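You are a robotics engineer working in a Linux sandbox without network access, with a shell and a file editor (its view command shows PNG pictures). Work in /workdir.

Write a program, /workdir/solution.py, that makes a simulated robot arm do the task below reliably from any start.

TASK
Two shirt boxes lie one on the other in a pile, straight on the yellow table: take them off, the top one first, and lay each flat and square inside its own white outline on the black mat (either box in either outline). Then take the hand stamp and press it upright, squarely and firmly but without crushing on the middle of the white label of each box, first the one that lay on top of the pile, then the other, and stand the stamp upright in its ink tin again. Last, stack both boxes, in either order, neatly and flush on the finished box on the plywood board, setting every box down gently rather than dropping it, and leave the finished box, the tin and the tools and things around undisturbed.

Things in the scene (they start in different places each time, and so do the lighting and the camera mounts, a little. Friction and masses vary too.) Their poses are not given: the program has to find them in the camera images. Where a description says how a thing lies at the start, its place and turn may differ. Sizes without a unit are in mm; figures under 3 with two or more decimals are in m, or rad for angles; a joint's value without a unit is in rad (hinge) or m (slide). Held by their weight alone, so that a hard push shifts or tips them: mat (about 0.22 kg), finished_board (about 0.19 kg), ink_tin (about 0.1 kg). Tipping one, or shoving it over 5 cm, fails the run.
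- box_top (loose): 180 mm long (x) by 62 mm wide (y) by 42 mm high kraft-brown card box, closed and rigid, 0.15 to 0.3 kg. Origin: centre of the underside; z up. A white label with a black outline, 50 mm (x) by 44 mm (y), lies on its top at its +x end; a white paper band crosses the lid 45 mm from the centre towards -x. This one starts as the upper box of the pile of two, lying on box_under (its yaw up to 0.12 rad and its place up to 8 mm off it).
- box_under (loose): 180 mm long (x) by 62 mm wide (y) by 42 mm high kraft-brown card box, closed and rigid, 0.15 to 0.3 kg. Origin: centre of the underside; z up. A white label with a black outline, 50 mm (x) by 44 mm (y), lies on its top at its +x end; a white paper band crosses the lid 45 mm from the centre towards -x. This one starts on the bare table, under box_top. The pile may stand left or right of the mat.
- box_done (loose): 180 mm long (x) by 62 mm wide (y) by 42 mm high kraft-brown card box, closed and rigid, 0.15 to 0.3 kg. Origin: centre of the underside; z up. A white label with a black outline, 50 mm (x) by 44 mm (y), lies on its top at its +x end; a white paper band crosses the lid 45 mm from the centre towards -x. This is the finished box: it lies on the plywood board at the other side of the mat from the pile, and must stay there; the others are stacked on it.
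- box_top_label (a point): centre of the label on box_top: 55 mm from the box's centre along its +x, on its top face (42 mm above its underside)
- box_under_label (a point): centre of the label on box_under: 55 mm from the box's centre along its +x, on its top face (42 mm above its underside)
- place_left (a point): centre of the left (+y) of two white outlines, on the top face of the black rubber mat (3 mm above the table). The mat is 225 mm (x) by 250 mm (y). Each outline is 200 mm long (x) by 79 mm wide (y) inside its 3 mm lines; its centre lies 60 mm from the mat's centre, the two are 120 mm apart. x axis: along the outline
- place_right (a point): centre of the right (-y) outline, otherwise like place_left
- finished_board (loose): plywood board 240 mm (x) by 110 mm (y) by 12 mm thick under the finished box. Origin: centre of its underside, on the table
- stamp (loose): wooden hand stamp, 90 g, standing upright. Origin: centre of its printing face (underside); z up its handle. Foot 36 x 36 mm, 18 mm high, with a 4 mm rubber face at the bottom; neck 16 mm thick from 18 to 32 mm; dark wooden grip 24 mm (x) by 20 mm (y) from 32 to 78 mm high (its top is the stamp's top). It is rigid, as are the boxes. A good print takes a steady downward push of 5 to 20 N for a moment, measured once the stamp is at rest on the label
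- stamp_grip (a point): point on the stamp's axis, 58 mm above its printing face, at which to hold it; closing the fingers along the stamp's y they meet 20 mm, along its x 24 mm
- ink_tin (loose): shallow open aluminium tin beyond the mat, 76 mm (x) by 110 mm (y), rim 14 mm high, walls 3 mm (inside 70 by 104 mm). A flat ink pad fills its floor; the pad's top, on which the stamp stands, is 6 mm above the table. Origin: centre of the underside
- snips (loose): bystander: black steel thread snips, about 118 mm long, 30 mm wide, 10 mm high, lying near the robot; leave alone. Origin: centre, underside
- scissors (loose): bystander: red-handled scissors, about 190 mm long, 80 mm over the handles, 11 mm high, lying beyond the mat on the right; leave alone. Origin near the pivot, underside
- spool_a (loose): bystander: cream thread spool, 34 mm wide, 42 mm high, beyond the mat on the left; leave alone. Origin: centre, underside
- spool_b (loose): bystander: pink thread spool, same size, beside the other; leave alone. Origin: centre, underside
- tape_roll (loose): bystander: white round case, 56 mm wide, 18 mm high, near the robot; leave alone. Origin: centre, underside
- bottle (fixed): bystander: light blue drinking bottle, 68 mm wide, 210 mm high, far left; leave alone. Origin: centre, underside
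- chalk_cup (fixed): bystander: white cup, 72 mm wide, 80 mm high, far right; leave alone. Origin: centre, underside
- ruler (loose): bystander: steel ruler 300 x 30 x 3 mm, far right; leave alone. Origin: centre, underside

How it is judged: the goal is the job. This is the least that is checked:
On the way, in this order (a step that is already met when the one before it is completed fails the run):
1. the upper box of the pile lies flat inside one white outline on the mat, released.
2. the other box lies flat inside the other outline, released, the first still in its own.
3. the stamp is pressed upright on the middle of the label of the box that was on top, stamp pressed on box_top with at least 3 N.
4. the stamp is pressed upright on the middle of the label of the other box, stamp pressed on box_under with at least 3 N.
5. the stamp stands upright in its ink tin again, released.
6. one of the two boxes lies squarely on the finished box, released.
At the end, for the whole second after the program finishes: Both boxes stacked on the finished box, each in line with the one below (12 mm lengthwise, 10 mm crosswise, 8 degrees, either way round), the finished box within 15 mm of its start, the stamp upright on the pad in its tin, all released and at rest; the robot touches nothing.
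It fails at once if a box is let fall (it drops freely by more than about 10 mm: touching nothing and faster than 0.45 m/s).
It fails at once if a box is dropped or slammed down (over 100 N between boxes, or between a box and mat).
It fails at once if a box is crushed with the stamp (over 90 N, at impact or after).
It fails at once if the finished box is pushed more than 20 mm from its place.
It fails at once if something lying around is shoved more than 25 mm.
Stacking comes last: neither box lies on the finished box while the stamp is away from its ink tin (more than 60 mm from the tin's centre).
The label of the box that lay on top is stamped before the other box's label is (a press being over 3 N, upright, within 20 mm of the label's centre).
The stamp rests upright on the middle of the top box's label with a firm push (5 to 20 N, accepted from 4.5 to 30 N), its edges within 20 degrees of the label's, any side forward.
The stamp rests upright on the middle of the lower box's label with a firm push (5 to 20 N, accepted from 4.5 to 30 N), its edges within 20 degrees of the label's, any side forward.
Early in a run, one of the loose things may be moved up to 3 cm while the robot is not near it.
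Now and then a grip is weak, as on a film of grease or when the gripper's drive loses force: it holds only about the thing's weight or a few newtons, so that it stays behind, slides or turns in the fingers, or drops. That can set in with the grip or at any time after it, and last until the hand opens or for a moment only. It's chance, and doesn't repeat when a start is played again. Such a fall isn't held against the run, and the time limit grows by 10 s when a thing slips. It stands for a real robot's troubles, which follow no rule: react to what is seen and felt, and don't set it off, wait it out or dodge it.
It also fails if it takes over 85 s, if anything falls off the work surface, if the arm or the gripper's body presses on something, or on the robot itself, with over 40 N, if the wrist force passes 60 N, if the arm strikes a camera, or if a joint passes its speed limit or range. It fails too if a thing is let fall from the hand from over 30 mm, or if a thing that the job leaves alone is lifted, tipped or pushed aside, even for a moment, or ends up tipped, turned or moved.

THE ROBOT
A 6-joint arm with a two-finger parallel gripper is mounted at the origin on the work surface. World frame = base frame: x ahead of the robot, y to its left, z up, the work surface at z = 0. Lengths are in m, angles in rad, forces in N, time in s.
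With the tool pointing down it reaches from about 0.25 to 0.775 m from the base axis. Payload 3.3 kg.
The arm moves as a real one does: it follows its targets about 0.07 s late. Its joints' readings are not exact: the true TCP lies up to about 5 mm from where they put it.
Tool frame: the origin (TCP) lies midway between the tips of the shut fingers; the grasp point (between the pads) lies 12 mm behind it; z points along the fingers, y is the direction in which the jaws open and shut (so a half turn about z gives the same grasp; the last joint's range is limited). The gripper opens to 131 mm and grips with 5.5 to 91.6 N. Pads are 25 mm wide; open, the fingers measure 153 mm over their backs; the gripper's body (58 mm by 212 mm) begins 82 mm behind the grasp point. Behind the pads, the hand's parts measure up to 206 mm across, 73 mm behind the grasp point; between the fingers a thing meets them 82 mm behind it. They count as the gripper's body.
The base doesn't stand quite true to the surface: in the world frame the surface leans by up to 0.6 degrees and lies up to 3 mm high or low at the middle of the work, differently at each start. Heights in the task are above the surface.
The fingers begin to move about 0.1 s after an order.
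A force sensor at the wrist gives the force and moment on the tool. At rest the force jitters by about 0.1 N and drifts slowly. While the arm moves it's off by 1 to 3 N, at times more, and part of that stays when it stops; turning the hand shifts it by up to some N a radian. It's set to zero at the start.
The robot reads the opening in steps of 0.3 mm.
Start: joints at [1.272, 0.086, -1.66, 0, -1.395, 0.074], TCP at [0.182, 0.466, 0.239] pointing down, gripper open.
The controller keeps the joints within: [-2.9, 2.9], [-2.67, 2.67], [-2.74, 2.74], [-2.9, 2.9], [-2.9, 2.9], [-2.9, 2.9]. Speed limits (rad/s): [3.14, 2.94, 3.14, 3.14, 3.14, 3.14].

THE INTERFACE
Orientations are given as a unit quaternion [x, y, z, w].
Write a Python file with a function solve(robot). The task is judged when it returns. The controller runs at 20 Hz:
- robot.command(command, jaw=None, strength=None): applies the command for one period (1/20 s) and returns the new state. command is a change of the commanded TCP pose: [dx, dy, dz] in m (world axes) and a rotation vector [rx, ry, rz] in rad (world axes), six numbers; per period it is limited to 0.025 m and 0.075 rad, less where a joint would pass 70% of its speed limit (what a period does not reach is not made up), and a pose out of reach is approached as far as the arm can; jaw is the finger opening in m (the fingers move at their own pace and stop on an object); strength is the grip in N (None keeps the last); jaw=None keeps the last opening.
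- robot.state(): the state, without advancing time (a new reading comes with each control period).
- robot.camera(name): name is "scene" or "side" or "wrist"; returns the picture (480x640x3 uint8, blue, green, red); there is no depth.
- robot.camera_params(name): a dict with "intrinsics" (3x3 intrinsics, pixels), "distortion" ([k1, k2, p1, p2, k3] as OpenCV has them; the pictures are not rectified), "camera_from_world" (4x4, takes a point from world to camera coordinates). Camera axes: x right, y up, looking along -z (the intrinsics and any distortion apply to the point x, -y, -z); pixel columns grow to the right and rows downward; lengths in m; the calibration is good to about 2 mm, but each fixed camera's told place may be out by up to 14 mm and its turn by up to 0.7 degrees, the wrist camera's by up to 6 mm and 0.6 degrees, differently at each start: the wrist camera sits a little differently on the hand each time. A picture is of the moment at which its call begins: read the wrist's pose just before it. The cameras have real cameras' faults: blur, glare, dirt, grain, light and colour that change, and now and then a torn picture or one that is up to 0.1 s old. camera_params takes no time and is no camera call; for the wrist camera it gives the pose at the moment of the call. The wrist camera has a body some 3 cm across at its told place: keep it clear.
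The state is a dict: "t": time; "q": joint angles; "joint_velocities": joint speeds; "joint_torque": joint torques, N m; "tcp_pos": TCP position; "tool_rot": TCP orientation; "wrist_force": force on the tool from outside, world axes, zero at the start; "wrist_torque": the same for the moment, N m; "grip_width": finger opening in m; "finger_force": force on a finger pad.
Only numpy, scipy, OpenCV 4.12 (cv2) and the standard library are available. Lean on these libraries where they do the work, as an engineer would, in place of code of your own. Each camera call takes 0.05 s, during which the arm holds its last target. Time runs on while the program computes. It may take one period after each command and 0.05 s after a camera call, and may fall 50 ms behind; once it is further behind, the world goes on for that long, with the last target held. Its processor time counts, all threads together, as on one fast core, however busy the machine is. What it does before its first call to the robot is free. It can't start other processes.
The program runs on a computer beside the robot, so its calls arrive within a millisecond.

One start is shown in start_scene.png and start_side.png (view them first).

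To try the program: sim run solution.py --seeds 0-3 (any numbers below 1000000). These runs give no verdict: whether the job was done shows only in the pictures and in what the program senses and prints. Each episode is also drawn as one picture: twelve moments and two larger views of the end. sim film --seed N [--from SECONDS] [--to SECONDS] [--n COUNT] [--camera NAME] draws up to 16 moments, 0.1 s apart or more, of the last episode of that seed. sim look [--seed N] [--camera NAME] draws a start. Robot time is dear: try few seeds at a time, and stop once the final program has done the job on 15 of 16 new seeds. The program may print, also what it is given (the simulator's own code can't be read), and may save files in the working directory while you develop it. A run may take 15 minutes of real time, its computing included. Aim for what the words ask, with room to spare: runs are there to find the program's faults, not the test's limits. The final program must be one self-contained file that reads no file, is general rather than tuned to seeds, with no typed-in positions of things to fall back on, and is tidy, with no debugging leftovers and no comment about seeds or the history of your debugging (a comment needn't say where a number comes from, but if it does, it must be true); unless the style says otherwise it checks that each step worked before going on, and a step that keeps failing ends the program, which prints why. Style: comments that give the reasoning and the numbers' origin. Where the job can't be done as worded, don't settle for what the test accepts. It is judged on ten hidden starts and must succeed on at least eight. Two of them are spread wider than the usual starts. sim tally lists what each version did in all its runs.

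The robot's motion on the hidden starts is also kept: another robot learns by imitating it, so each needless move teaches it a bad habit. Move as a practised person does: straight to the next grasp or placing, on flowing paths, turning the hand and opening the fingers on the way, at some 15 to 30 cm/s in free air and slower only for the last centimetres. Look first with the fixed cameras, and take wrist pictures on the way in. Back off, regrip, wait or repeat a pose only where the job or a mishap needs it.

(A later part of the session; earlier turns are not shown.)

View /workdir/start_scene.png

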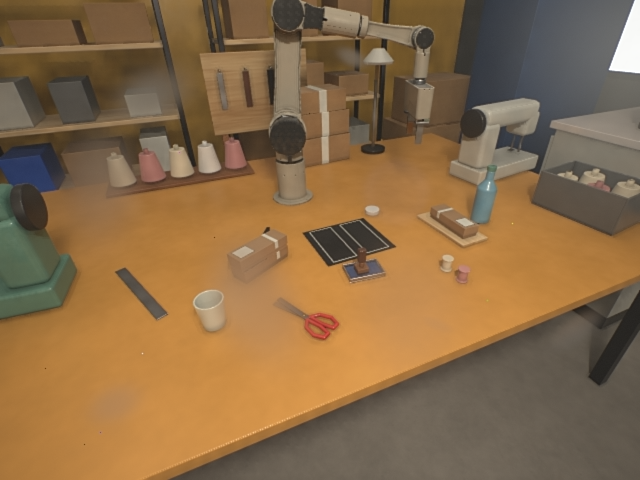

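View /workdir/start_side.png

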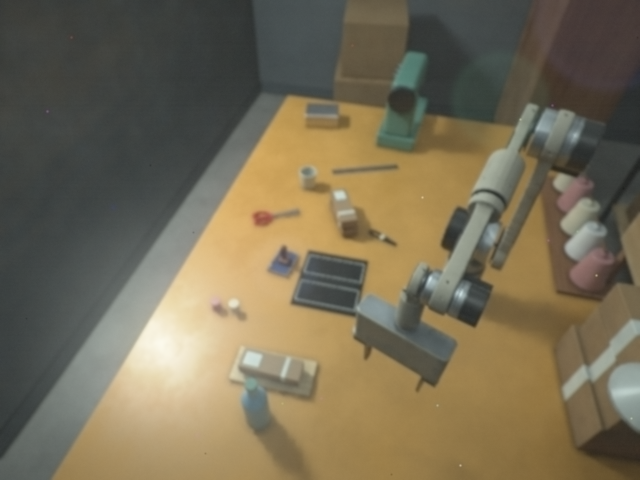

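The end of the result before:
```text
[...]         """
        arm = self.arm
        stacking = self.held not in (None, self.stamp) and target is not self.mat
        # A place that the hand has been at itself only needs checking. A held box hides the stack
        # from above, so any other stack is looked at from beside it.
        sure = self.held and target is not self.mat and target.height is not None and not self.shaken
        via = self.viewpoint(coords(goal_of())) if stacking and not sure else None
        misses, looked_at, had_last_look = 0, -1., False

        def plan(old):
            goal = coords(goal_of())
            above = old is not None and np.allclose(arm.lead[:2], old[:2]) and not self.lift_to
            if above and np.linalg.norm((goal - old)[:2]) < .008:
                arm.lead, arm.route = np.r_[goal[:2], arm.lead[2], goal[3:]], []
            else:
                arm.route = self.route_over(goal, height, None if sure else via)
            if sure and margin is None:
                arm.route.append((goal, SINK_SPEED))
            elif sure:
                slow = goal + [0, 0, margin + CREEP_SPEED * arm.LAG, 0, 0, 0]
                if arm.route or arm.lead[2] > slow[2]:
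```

```bash
cd /workdir && sim run solution.py --seeds 116-123 2>&1 | tail -150
```

```text
seed 116: ran (41.5 s, 0.45 s of it while the program computed)
  peaks (forces smoothed over 0.04 s; joint_speed as a share of its limit): {'wrist_N': 16.71, 'joint_speed': 0.28}
  printed:
    9.6 s: the top box lies on the mat, within 1.1 mm
    17.4 s: the lower box lies on the mat, within 0.7 mm
    23.1 s: the top box is stamped with 13.5 N
    25.7 s: the lower box is stamped with 15.6 N
    29.1 s: the stamp stands in its tin
    33.6 s: the top box lies on the finished box, within 0.8 mm
    39.5 s: the lower box lies on the top box, within 0.8 mm
seed 117: ran (43.48 s, 0.53 s of it while the program computed)
  peaks (forces smoothed over 0.04 s; joint_speed as a share of its limit): {'wrist_N': 17.49, 'joint_speed': 0.42}
  printed:
    9.2 s: the top box lies on the mat, within 3.0 mm
    15.1 s: the lower box lies on the mat, within 0.1 mm
    20.9 s: the stamp gave way in the fingers on the top box
    23.8 s: the top box is stamped with 16.3 N
    26.5 s: the lower box is stamped with 9.5 N
    29.8 s: the stamp stands in its tin
    34.6 s: the top box lies on the finished box, within 1.5 mm
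    41.5 s: the lower box lies on the top box, within 0.3 mm
seed 118: ran (39.93 s, 0.33 s of it while the program computed)
  peaks (forces smoothed over 0.04 s; joint_speed as a share of its limit): {'wrist_N': 11.35, 'joint_speed': 0.61}
  printed:
    8.6 s: the top box lies on the mat, within 3.3 mm
    14.6 s: the lower box lies on the mat, within 0.6 mm
    20.0 s: the top box is stamped with 12.0 N
    22.9 s: the lower box is stamped with 11.8 N
    26.4 s: the stamp stands in its tin
    31.5 s: the top box lies on the finished box, within 3.5 mm
    37.9 s: the lower box lies on the top box, within 0.7 mm
seed 119: ran (37.07 s, 0.37 s of it while the program computed)
  peaks (forces smoothed over 0.04 s; joint_speed as a share of its limit): {'wrist_N': 14.1, 'joint_speed': 0.56}
  printed:
    7.6 s: the top box lies on the mat, within 1.7 mm
    14.1 s: the lower box lies on the mat, within 0.8 mm
    19.0 s: the top box is stamped with 10.3 N
    21.4 s: the lower box is stamped with 13.7 N
    24.4 s: the stamp stands in its tin
    28.8 s: the top box lies on the finished box, within 0.2 mm
    35.1 s: the lower box lies on the top box, within 0.2 mm
seed 120: ran (40.39 s, 0.19 s of it while the program computed)
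  peaks (forces smoothed over 0.04 s; joint_speed as a share of its limit): {'wrist_N': 17.42, 'joint_speed': 0.3}
  printed:
    7.3 s: the top box lies on the mat, within 0.8 mm
    13.5 s: the lower box lies on the mat, within 0.5 mm
    18.1 s: the stamp gave way in the fingers on the top box
    21.0 s: the top box is stamped with 11.1 N
    23.7 s: the lower box is stamped with 11.5 N
    26.7 s: the stamp stands in its tin
    31.8 s: the top box lies on the finished box, within 0.4 mm
    38.4 s: the lower box lies on the top box, within 0.8 mm
seed 121: ran (40.08 s, 0.38 s of it while the program computed)
  peaks (forces smoothed over 0.04 s; joint_speed as a share of its limit): {'wrist_N': 14.9, 'joint_speed': 0.35}
  printed:
    9.0 s: the top box lies on the mat, within 1.9 mm
    15.8 s: the lower box lies on the mat, within 1.3 mm
    21.4 s: the top box is stamped with 11.3 N
    24.7 s: the lower box is stamped with 11.5 N
    28.1 s: the stamp stands in its tin
    32.5 s: the top box lies on the finished box, within 0.3 mm
    38.1 s: the lower box lies on the top box, within 0.3 mm
seed 122: ran (39.49 s, 0.54 s of it while the program computed)
  peaks (forces smoothed over 0.04 s; joint_speed as a share of its limit): {'wrist_N': 12.26, 'joint_speed': 0.34}
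  printed:
    7.8 s: the top box lies on the mat, within 1.6 mm
    15.4 s: the lower box lies on the mat, within 0.9 mm
    20.8 s: the top box is stamped with 11.2 N
    23.3 s: the lower box is stamped with 11.3 N
    26.8 s: the stamp stands in its tin
    31.3 s: the top box lies on the finished box, within 0.6 mm
    37.5 s: the lower box lies on the top box, within 0.9 mm
seed 123: ran (37.83 s, 0.23 s of it while the program computed)
  peaks (forces smoothed over 0.04 s; joint_speed as a share of its limit): {'wrist_N': 15.6, 'joint_speed': 0.32}
  printed:
    8.3 s: the top box lies on the mat, within 1.1 mm
    14.0 s: the lower box lies on the mat, within 0.6 mm
    19.2 s: the top box is stamped with 14.1 N
    22.4 s: the lower box is stamped with 11.0 N
    25.8 s: the stamp stands in its tin
    30.0 s: the top box lies on the finished box, within 0.8 mm
    35.8 s: the lower box lies on the top box, within 0.9 mm
seed 116 drawn, picture: /workdir/pics/film_93_116.png
seed 117 drawn, picture: /workdir/pics/film_93_117.png
seed 118 drawn, picture: /workdir/pics/film_93_118.png
seed 119 drawn, picture: /workdir/pics/film_93_119.png
seed 120 drawn, picture: /workdir/pics/film_93_120.png
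seed 121 drawn, picture: /workdir/pics/film_93_121.png
seed 122 drawn, picture: /workdir/pics/film_93_122.png
seed 123 drawn, picture: /workdir/pics/film_93_123.png
8 run
```

```bash
cd /workdir && cat > dev/ends.py <<'E'
import cv2, glob, numpy as np
for name, seeds in (("a", range(108,112)), ("b", range(112,116)), ("c", range(116,120)), ("d", range(120,124))):
    rows=[]
    for s in seeds:
        im=cv2.imread(glob.glob(f"pics/film_*_{s}.png")[0])[675:]
        w=im[:300,:600]; side=im[90:390,600:]
        r=np.hstack([w,side]); cv2.putText(r,str(s),(520,290),0,1,(0,255,255),2); rows.append(r)
    cv2.imwrite(f"dev/end_{name}.png",np.vstack(rows))
E
python dev/ends.py; sim tally | tail -40
```

View /workdir/dev/end_a.png

View /workdir/dev/end_b.png

View /workdir/dev/end_c.png

View /workdir/dev/end_d.png

```text
versions 1-7: 24 runs
version 8, dev/logged.py: 4 runs, on seeds 2-5; peak wrist force 20 N, highest fall 1 mm, largest shift of a thing to be left alone 0 mm
version 9, dev/logged.py: 4 runs, on seeds 2,4-6; peak wrist force 15 N, highest fall 0 mm, largest shift of a thing to be left alone 0 mm
version 10, dev/logged.py: 4 runs, on seeds 7-10; peak wrist force 80 N, highest fall 59 mm, largest shift of a thing to be left alone 75 mm
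version 11, dev/logged.py: 4 runs, on seeds 8-11; peak wrist force 11 N, highest fall 63 mm, largest shift of a thing to be left alone 81 mm
version 12, dev/logged.py: 8 runs, on seeds 12-19; peak wrist force 17 N, highest fall 0 mm, largest shift of a thing to be left alone 0 mm
version 13, dev/logged.py: 8 runs, on seeds 12,16,20-25; peak wrist force 19 N, highest fall 0 mm, largest shift of a thing to be left alone 0 mm
version 14, dev/logged.py: 4 runs, on seeds 26-29; peak wrist force 64 N, highest fall 0 mm, largest shift of a thing to be left alone 0 mm
version 15, dev/logged.py: 4 runs, on seeds 30-33; peak wrist force 66 N, highest fall 4 mm, largest shift of a thing to be left alone 0 mm
version 16, dev/logged.py: 4 runs, on seeds 30-33; peak wrist force 51 N, highest fall 0 mm, largest shift of a thing to be left alone 2 mm
version 17, solution.py: 8 runs, on seeds 100-107; peak wrist force 18 N, highest fall 1 mm, largest shift of a thing to be left alone 0 mm
version 18, dev/logged.py: 1 runs, on seeds 107; peak wrist force 17 N, highest fall 0 mm, largest shift of a thing to be left alone 0 mm
version 19, solution.py as it stands: 16 runs, on seeds 108-123; peak wrist force 23 N, highest fall 0 mm, largest shift of a thing to be left alone 0 mm
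```

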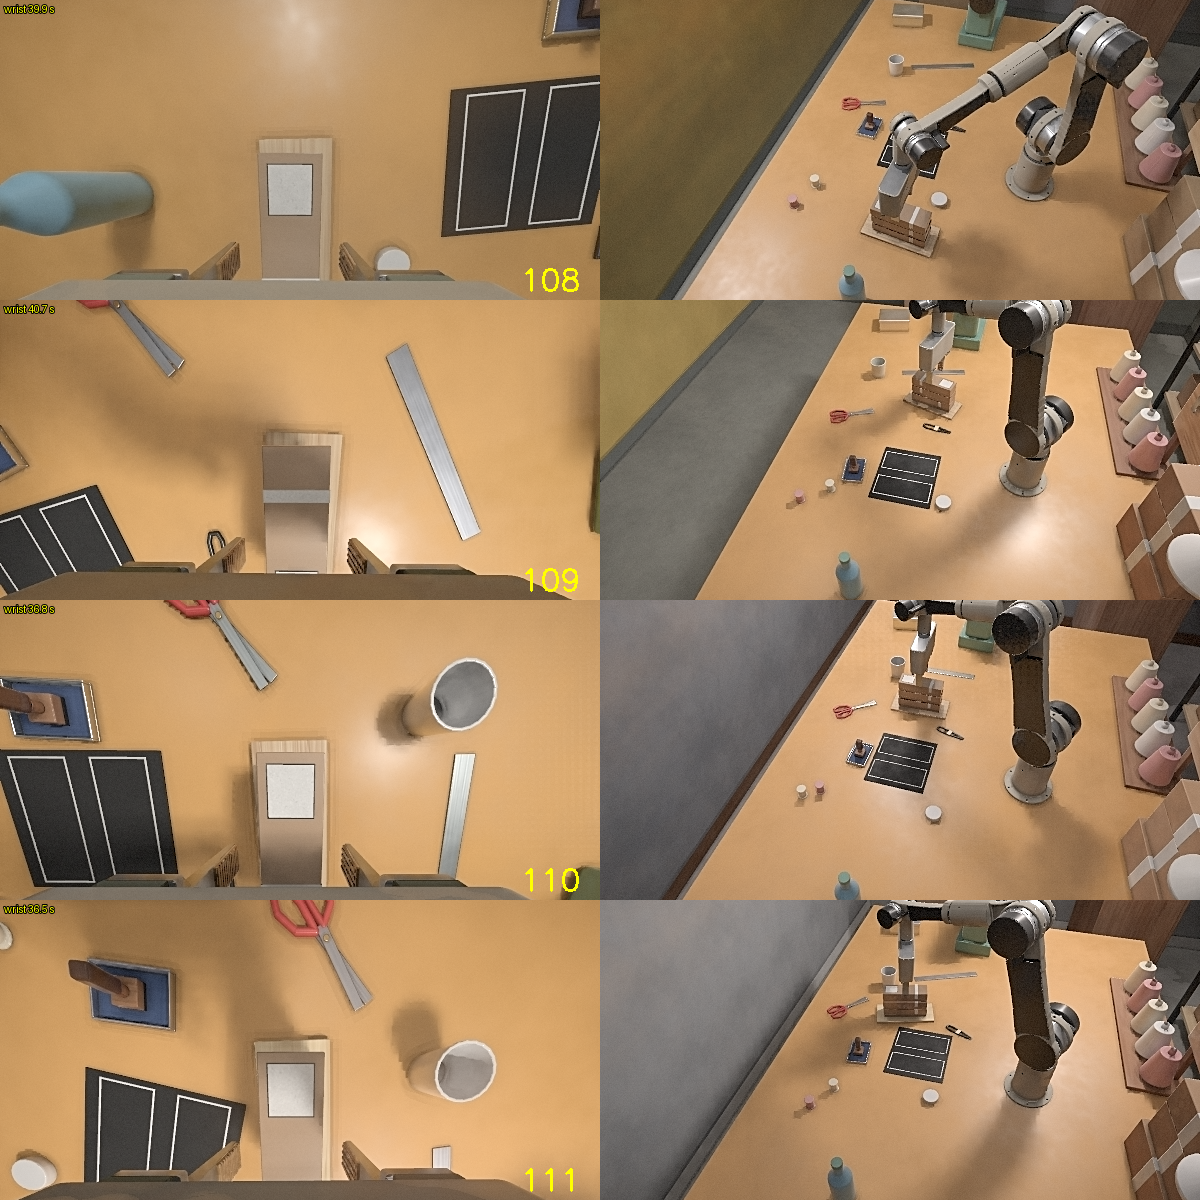

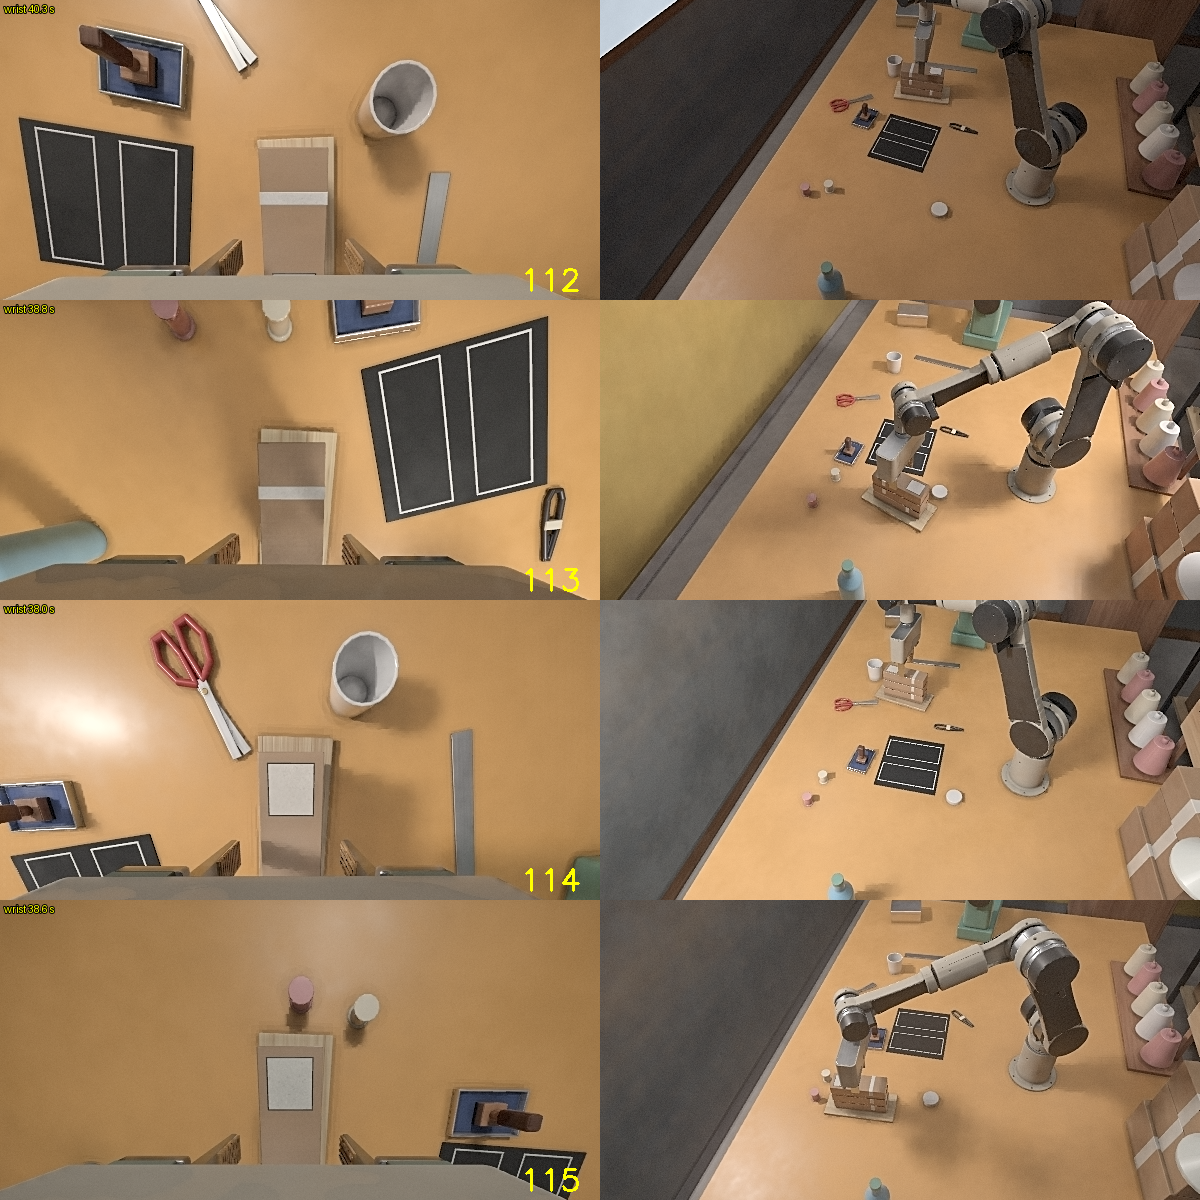

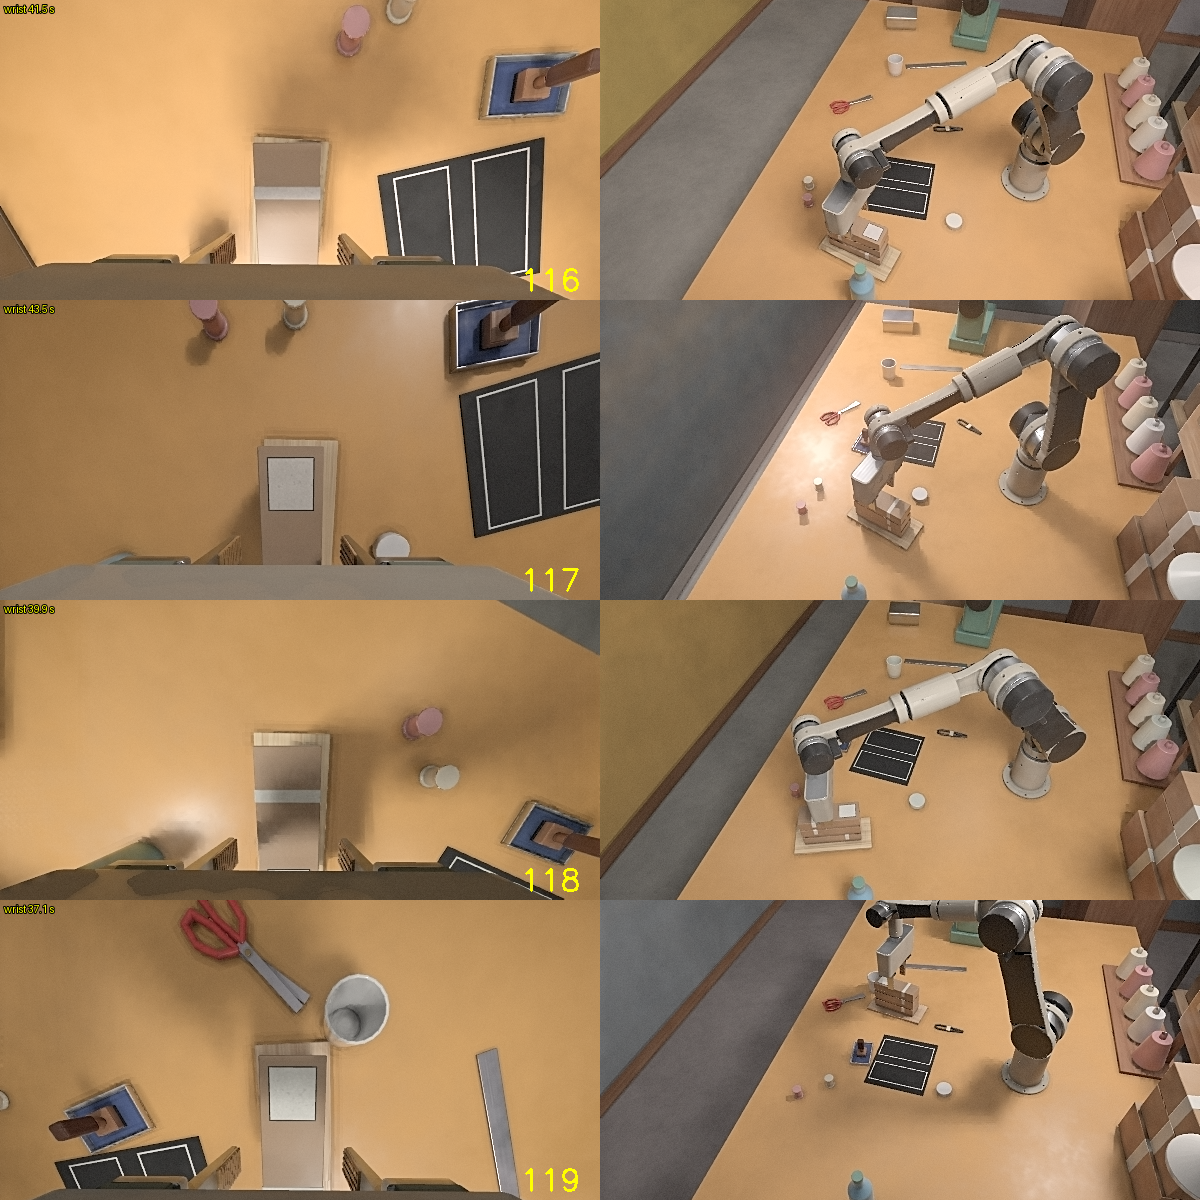

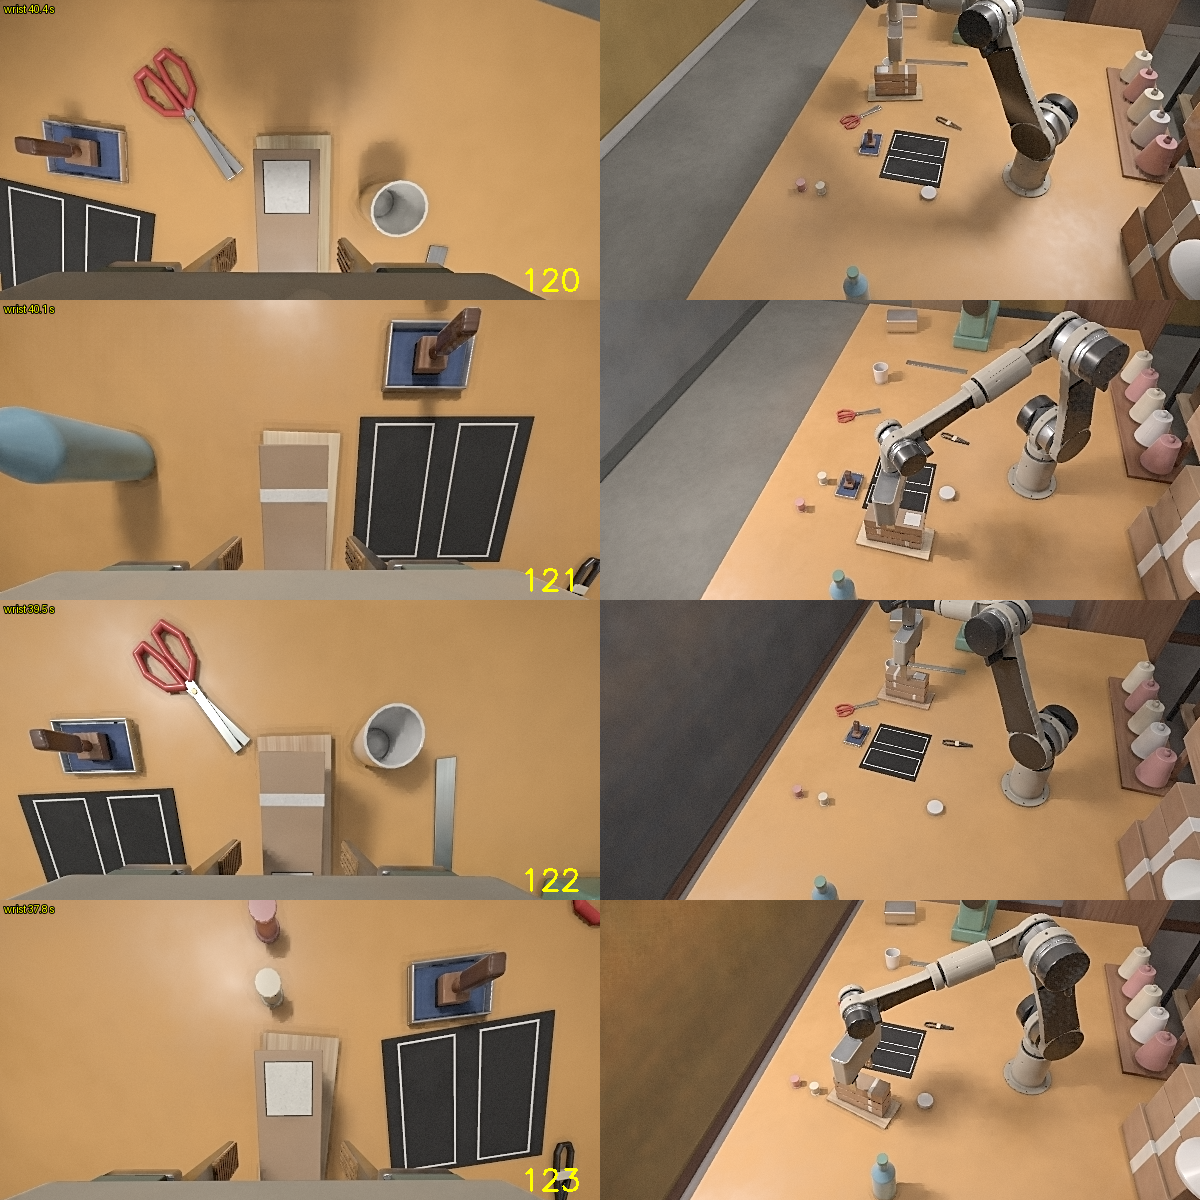

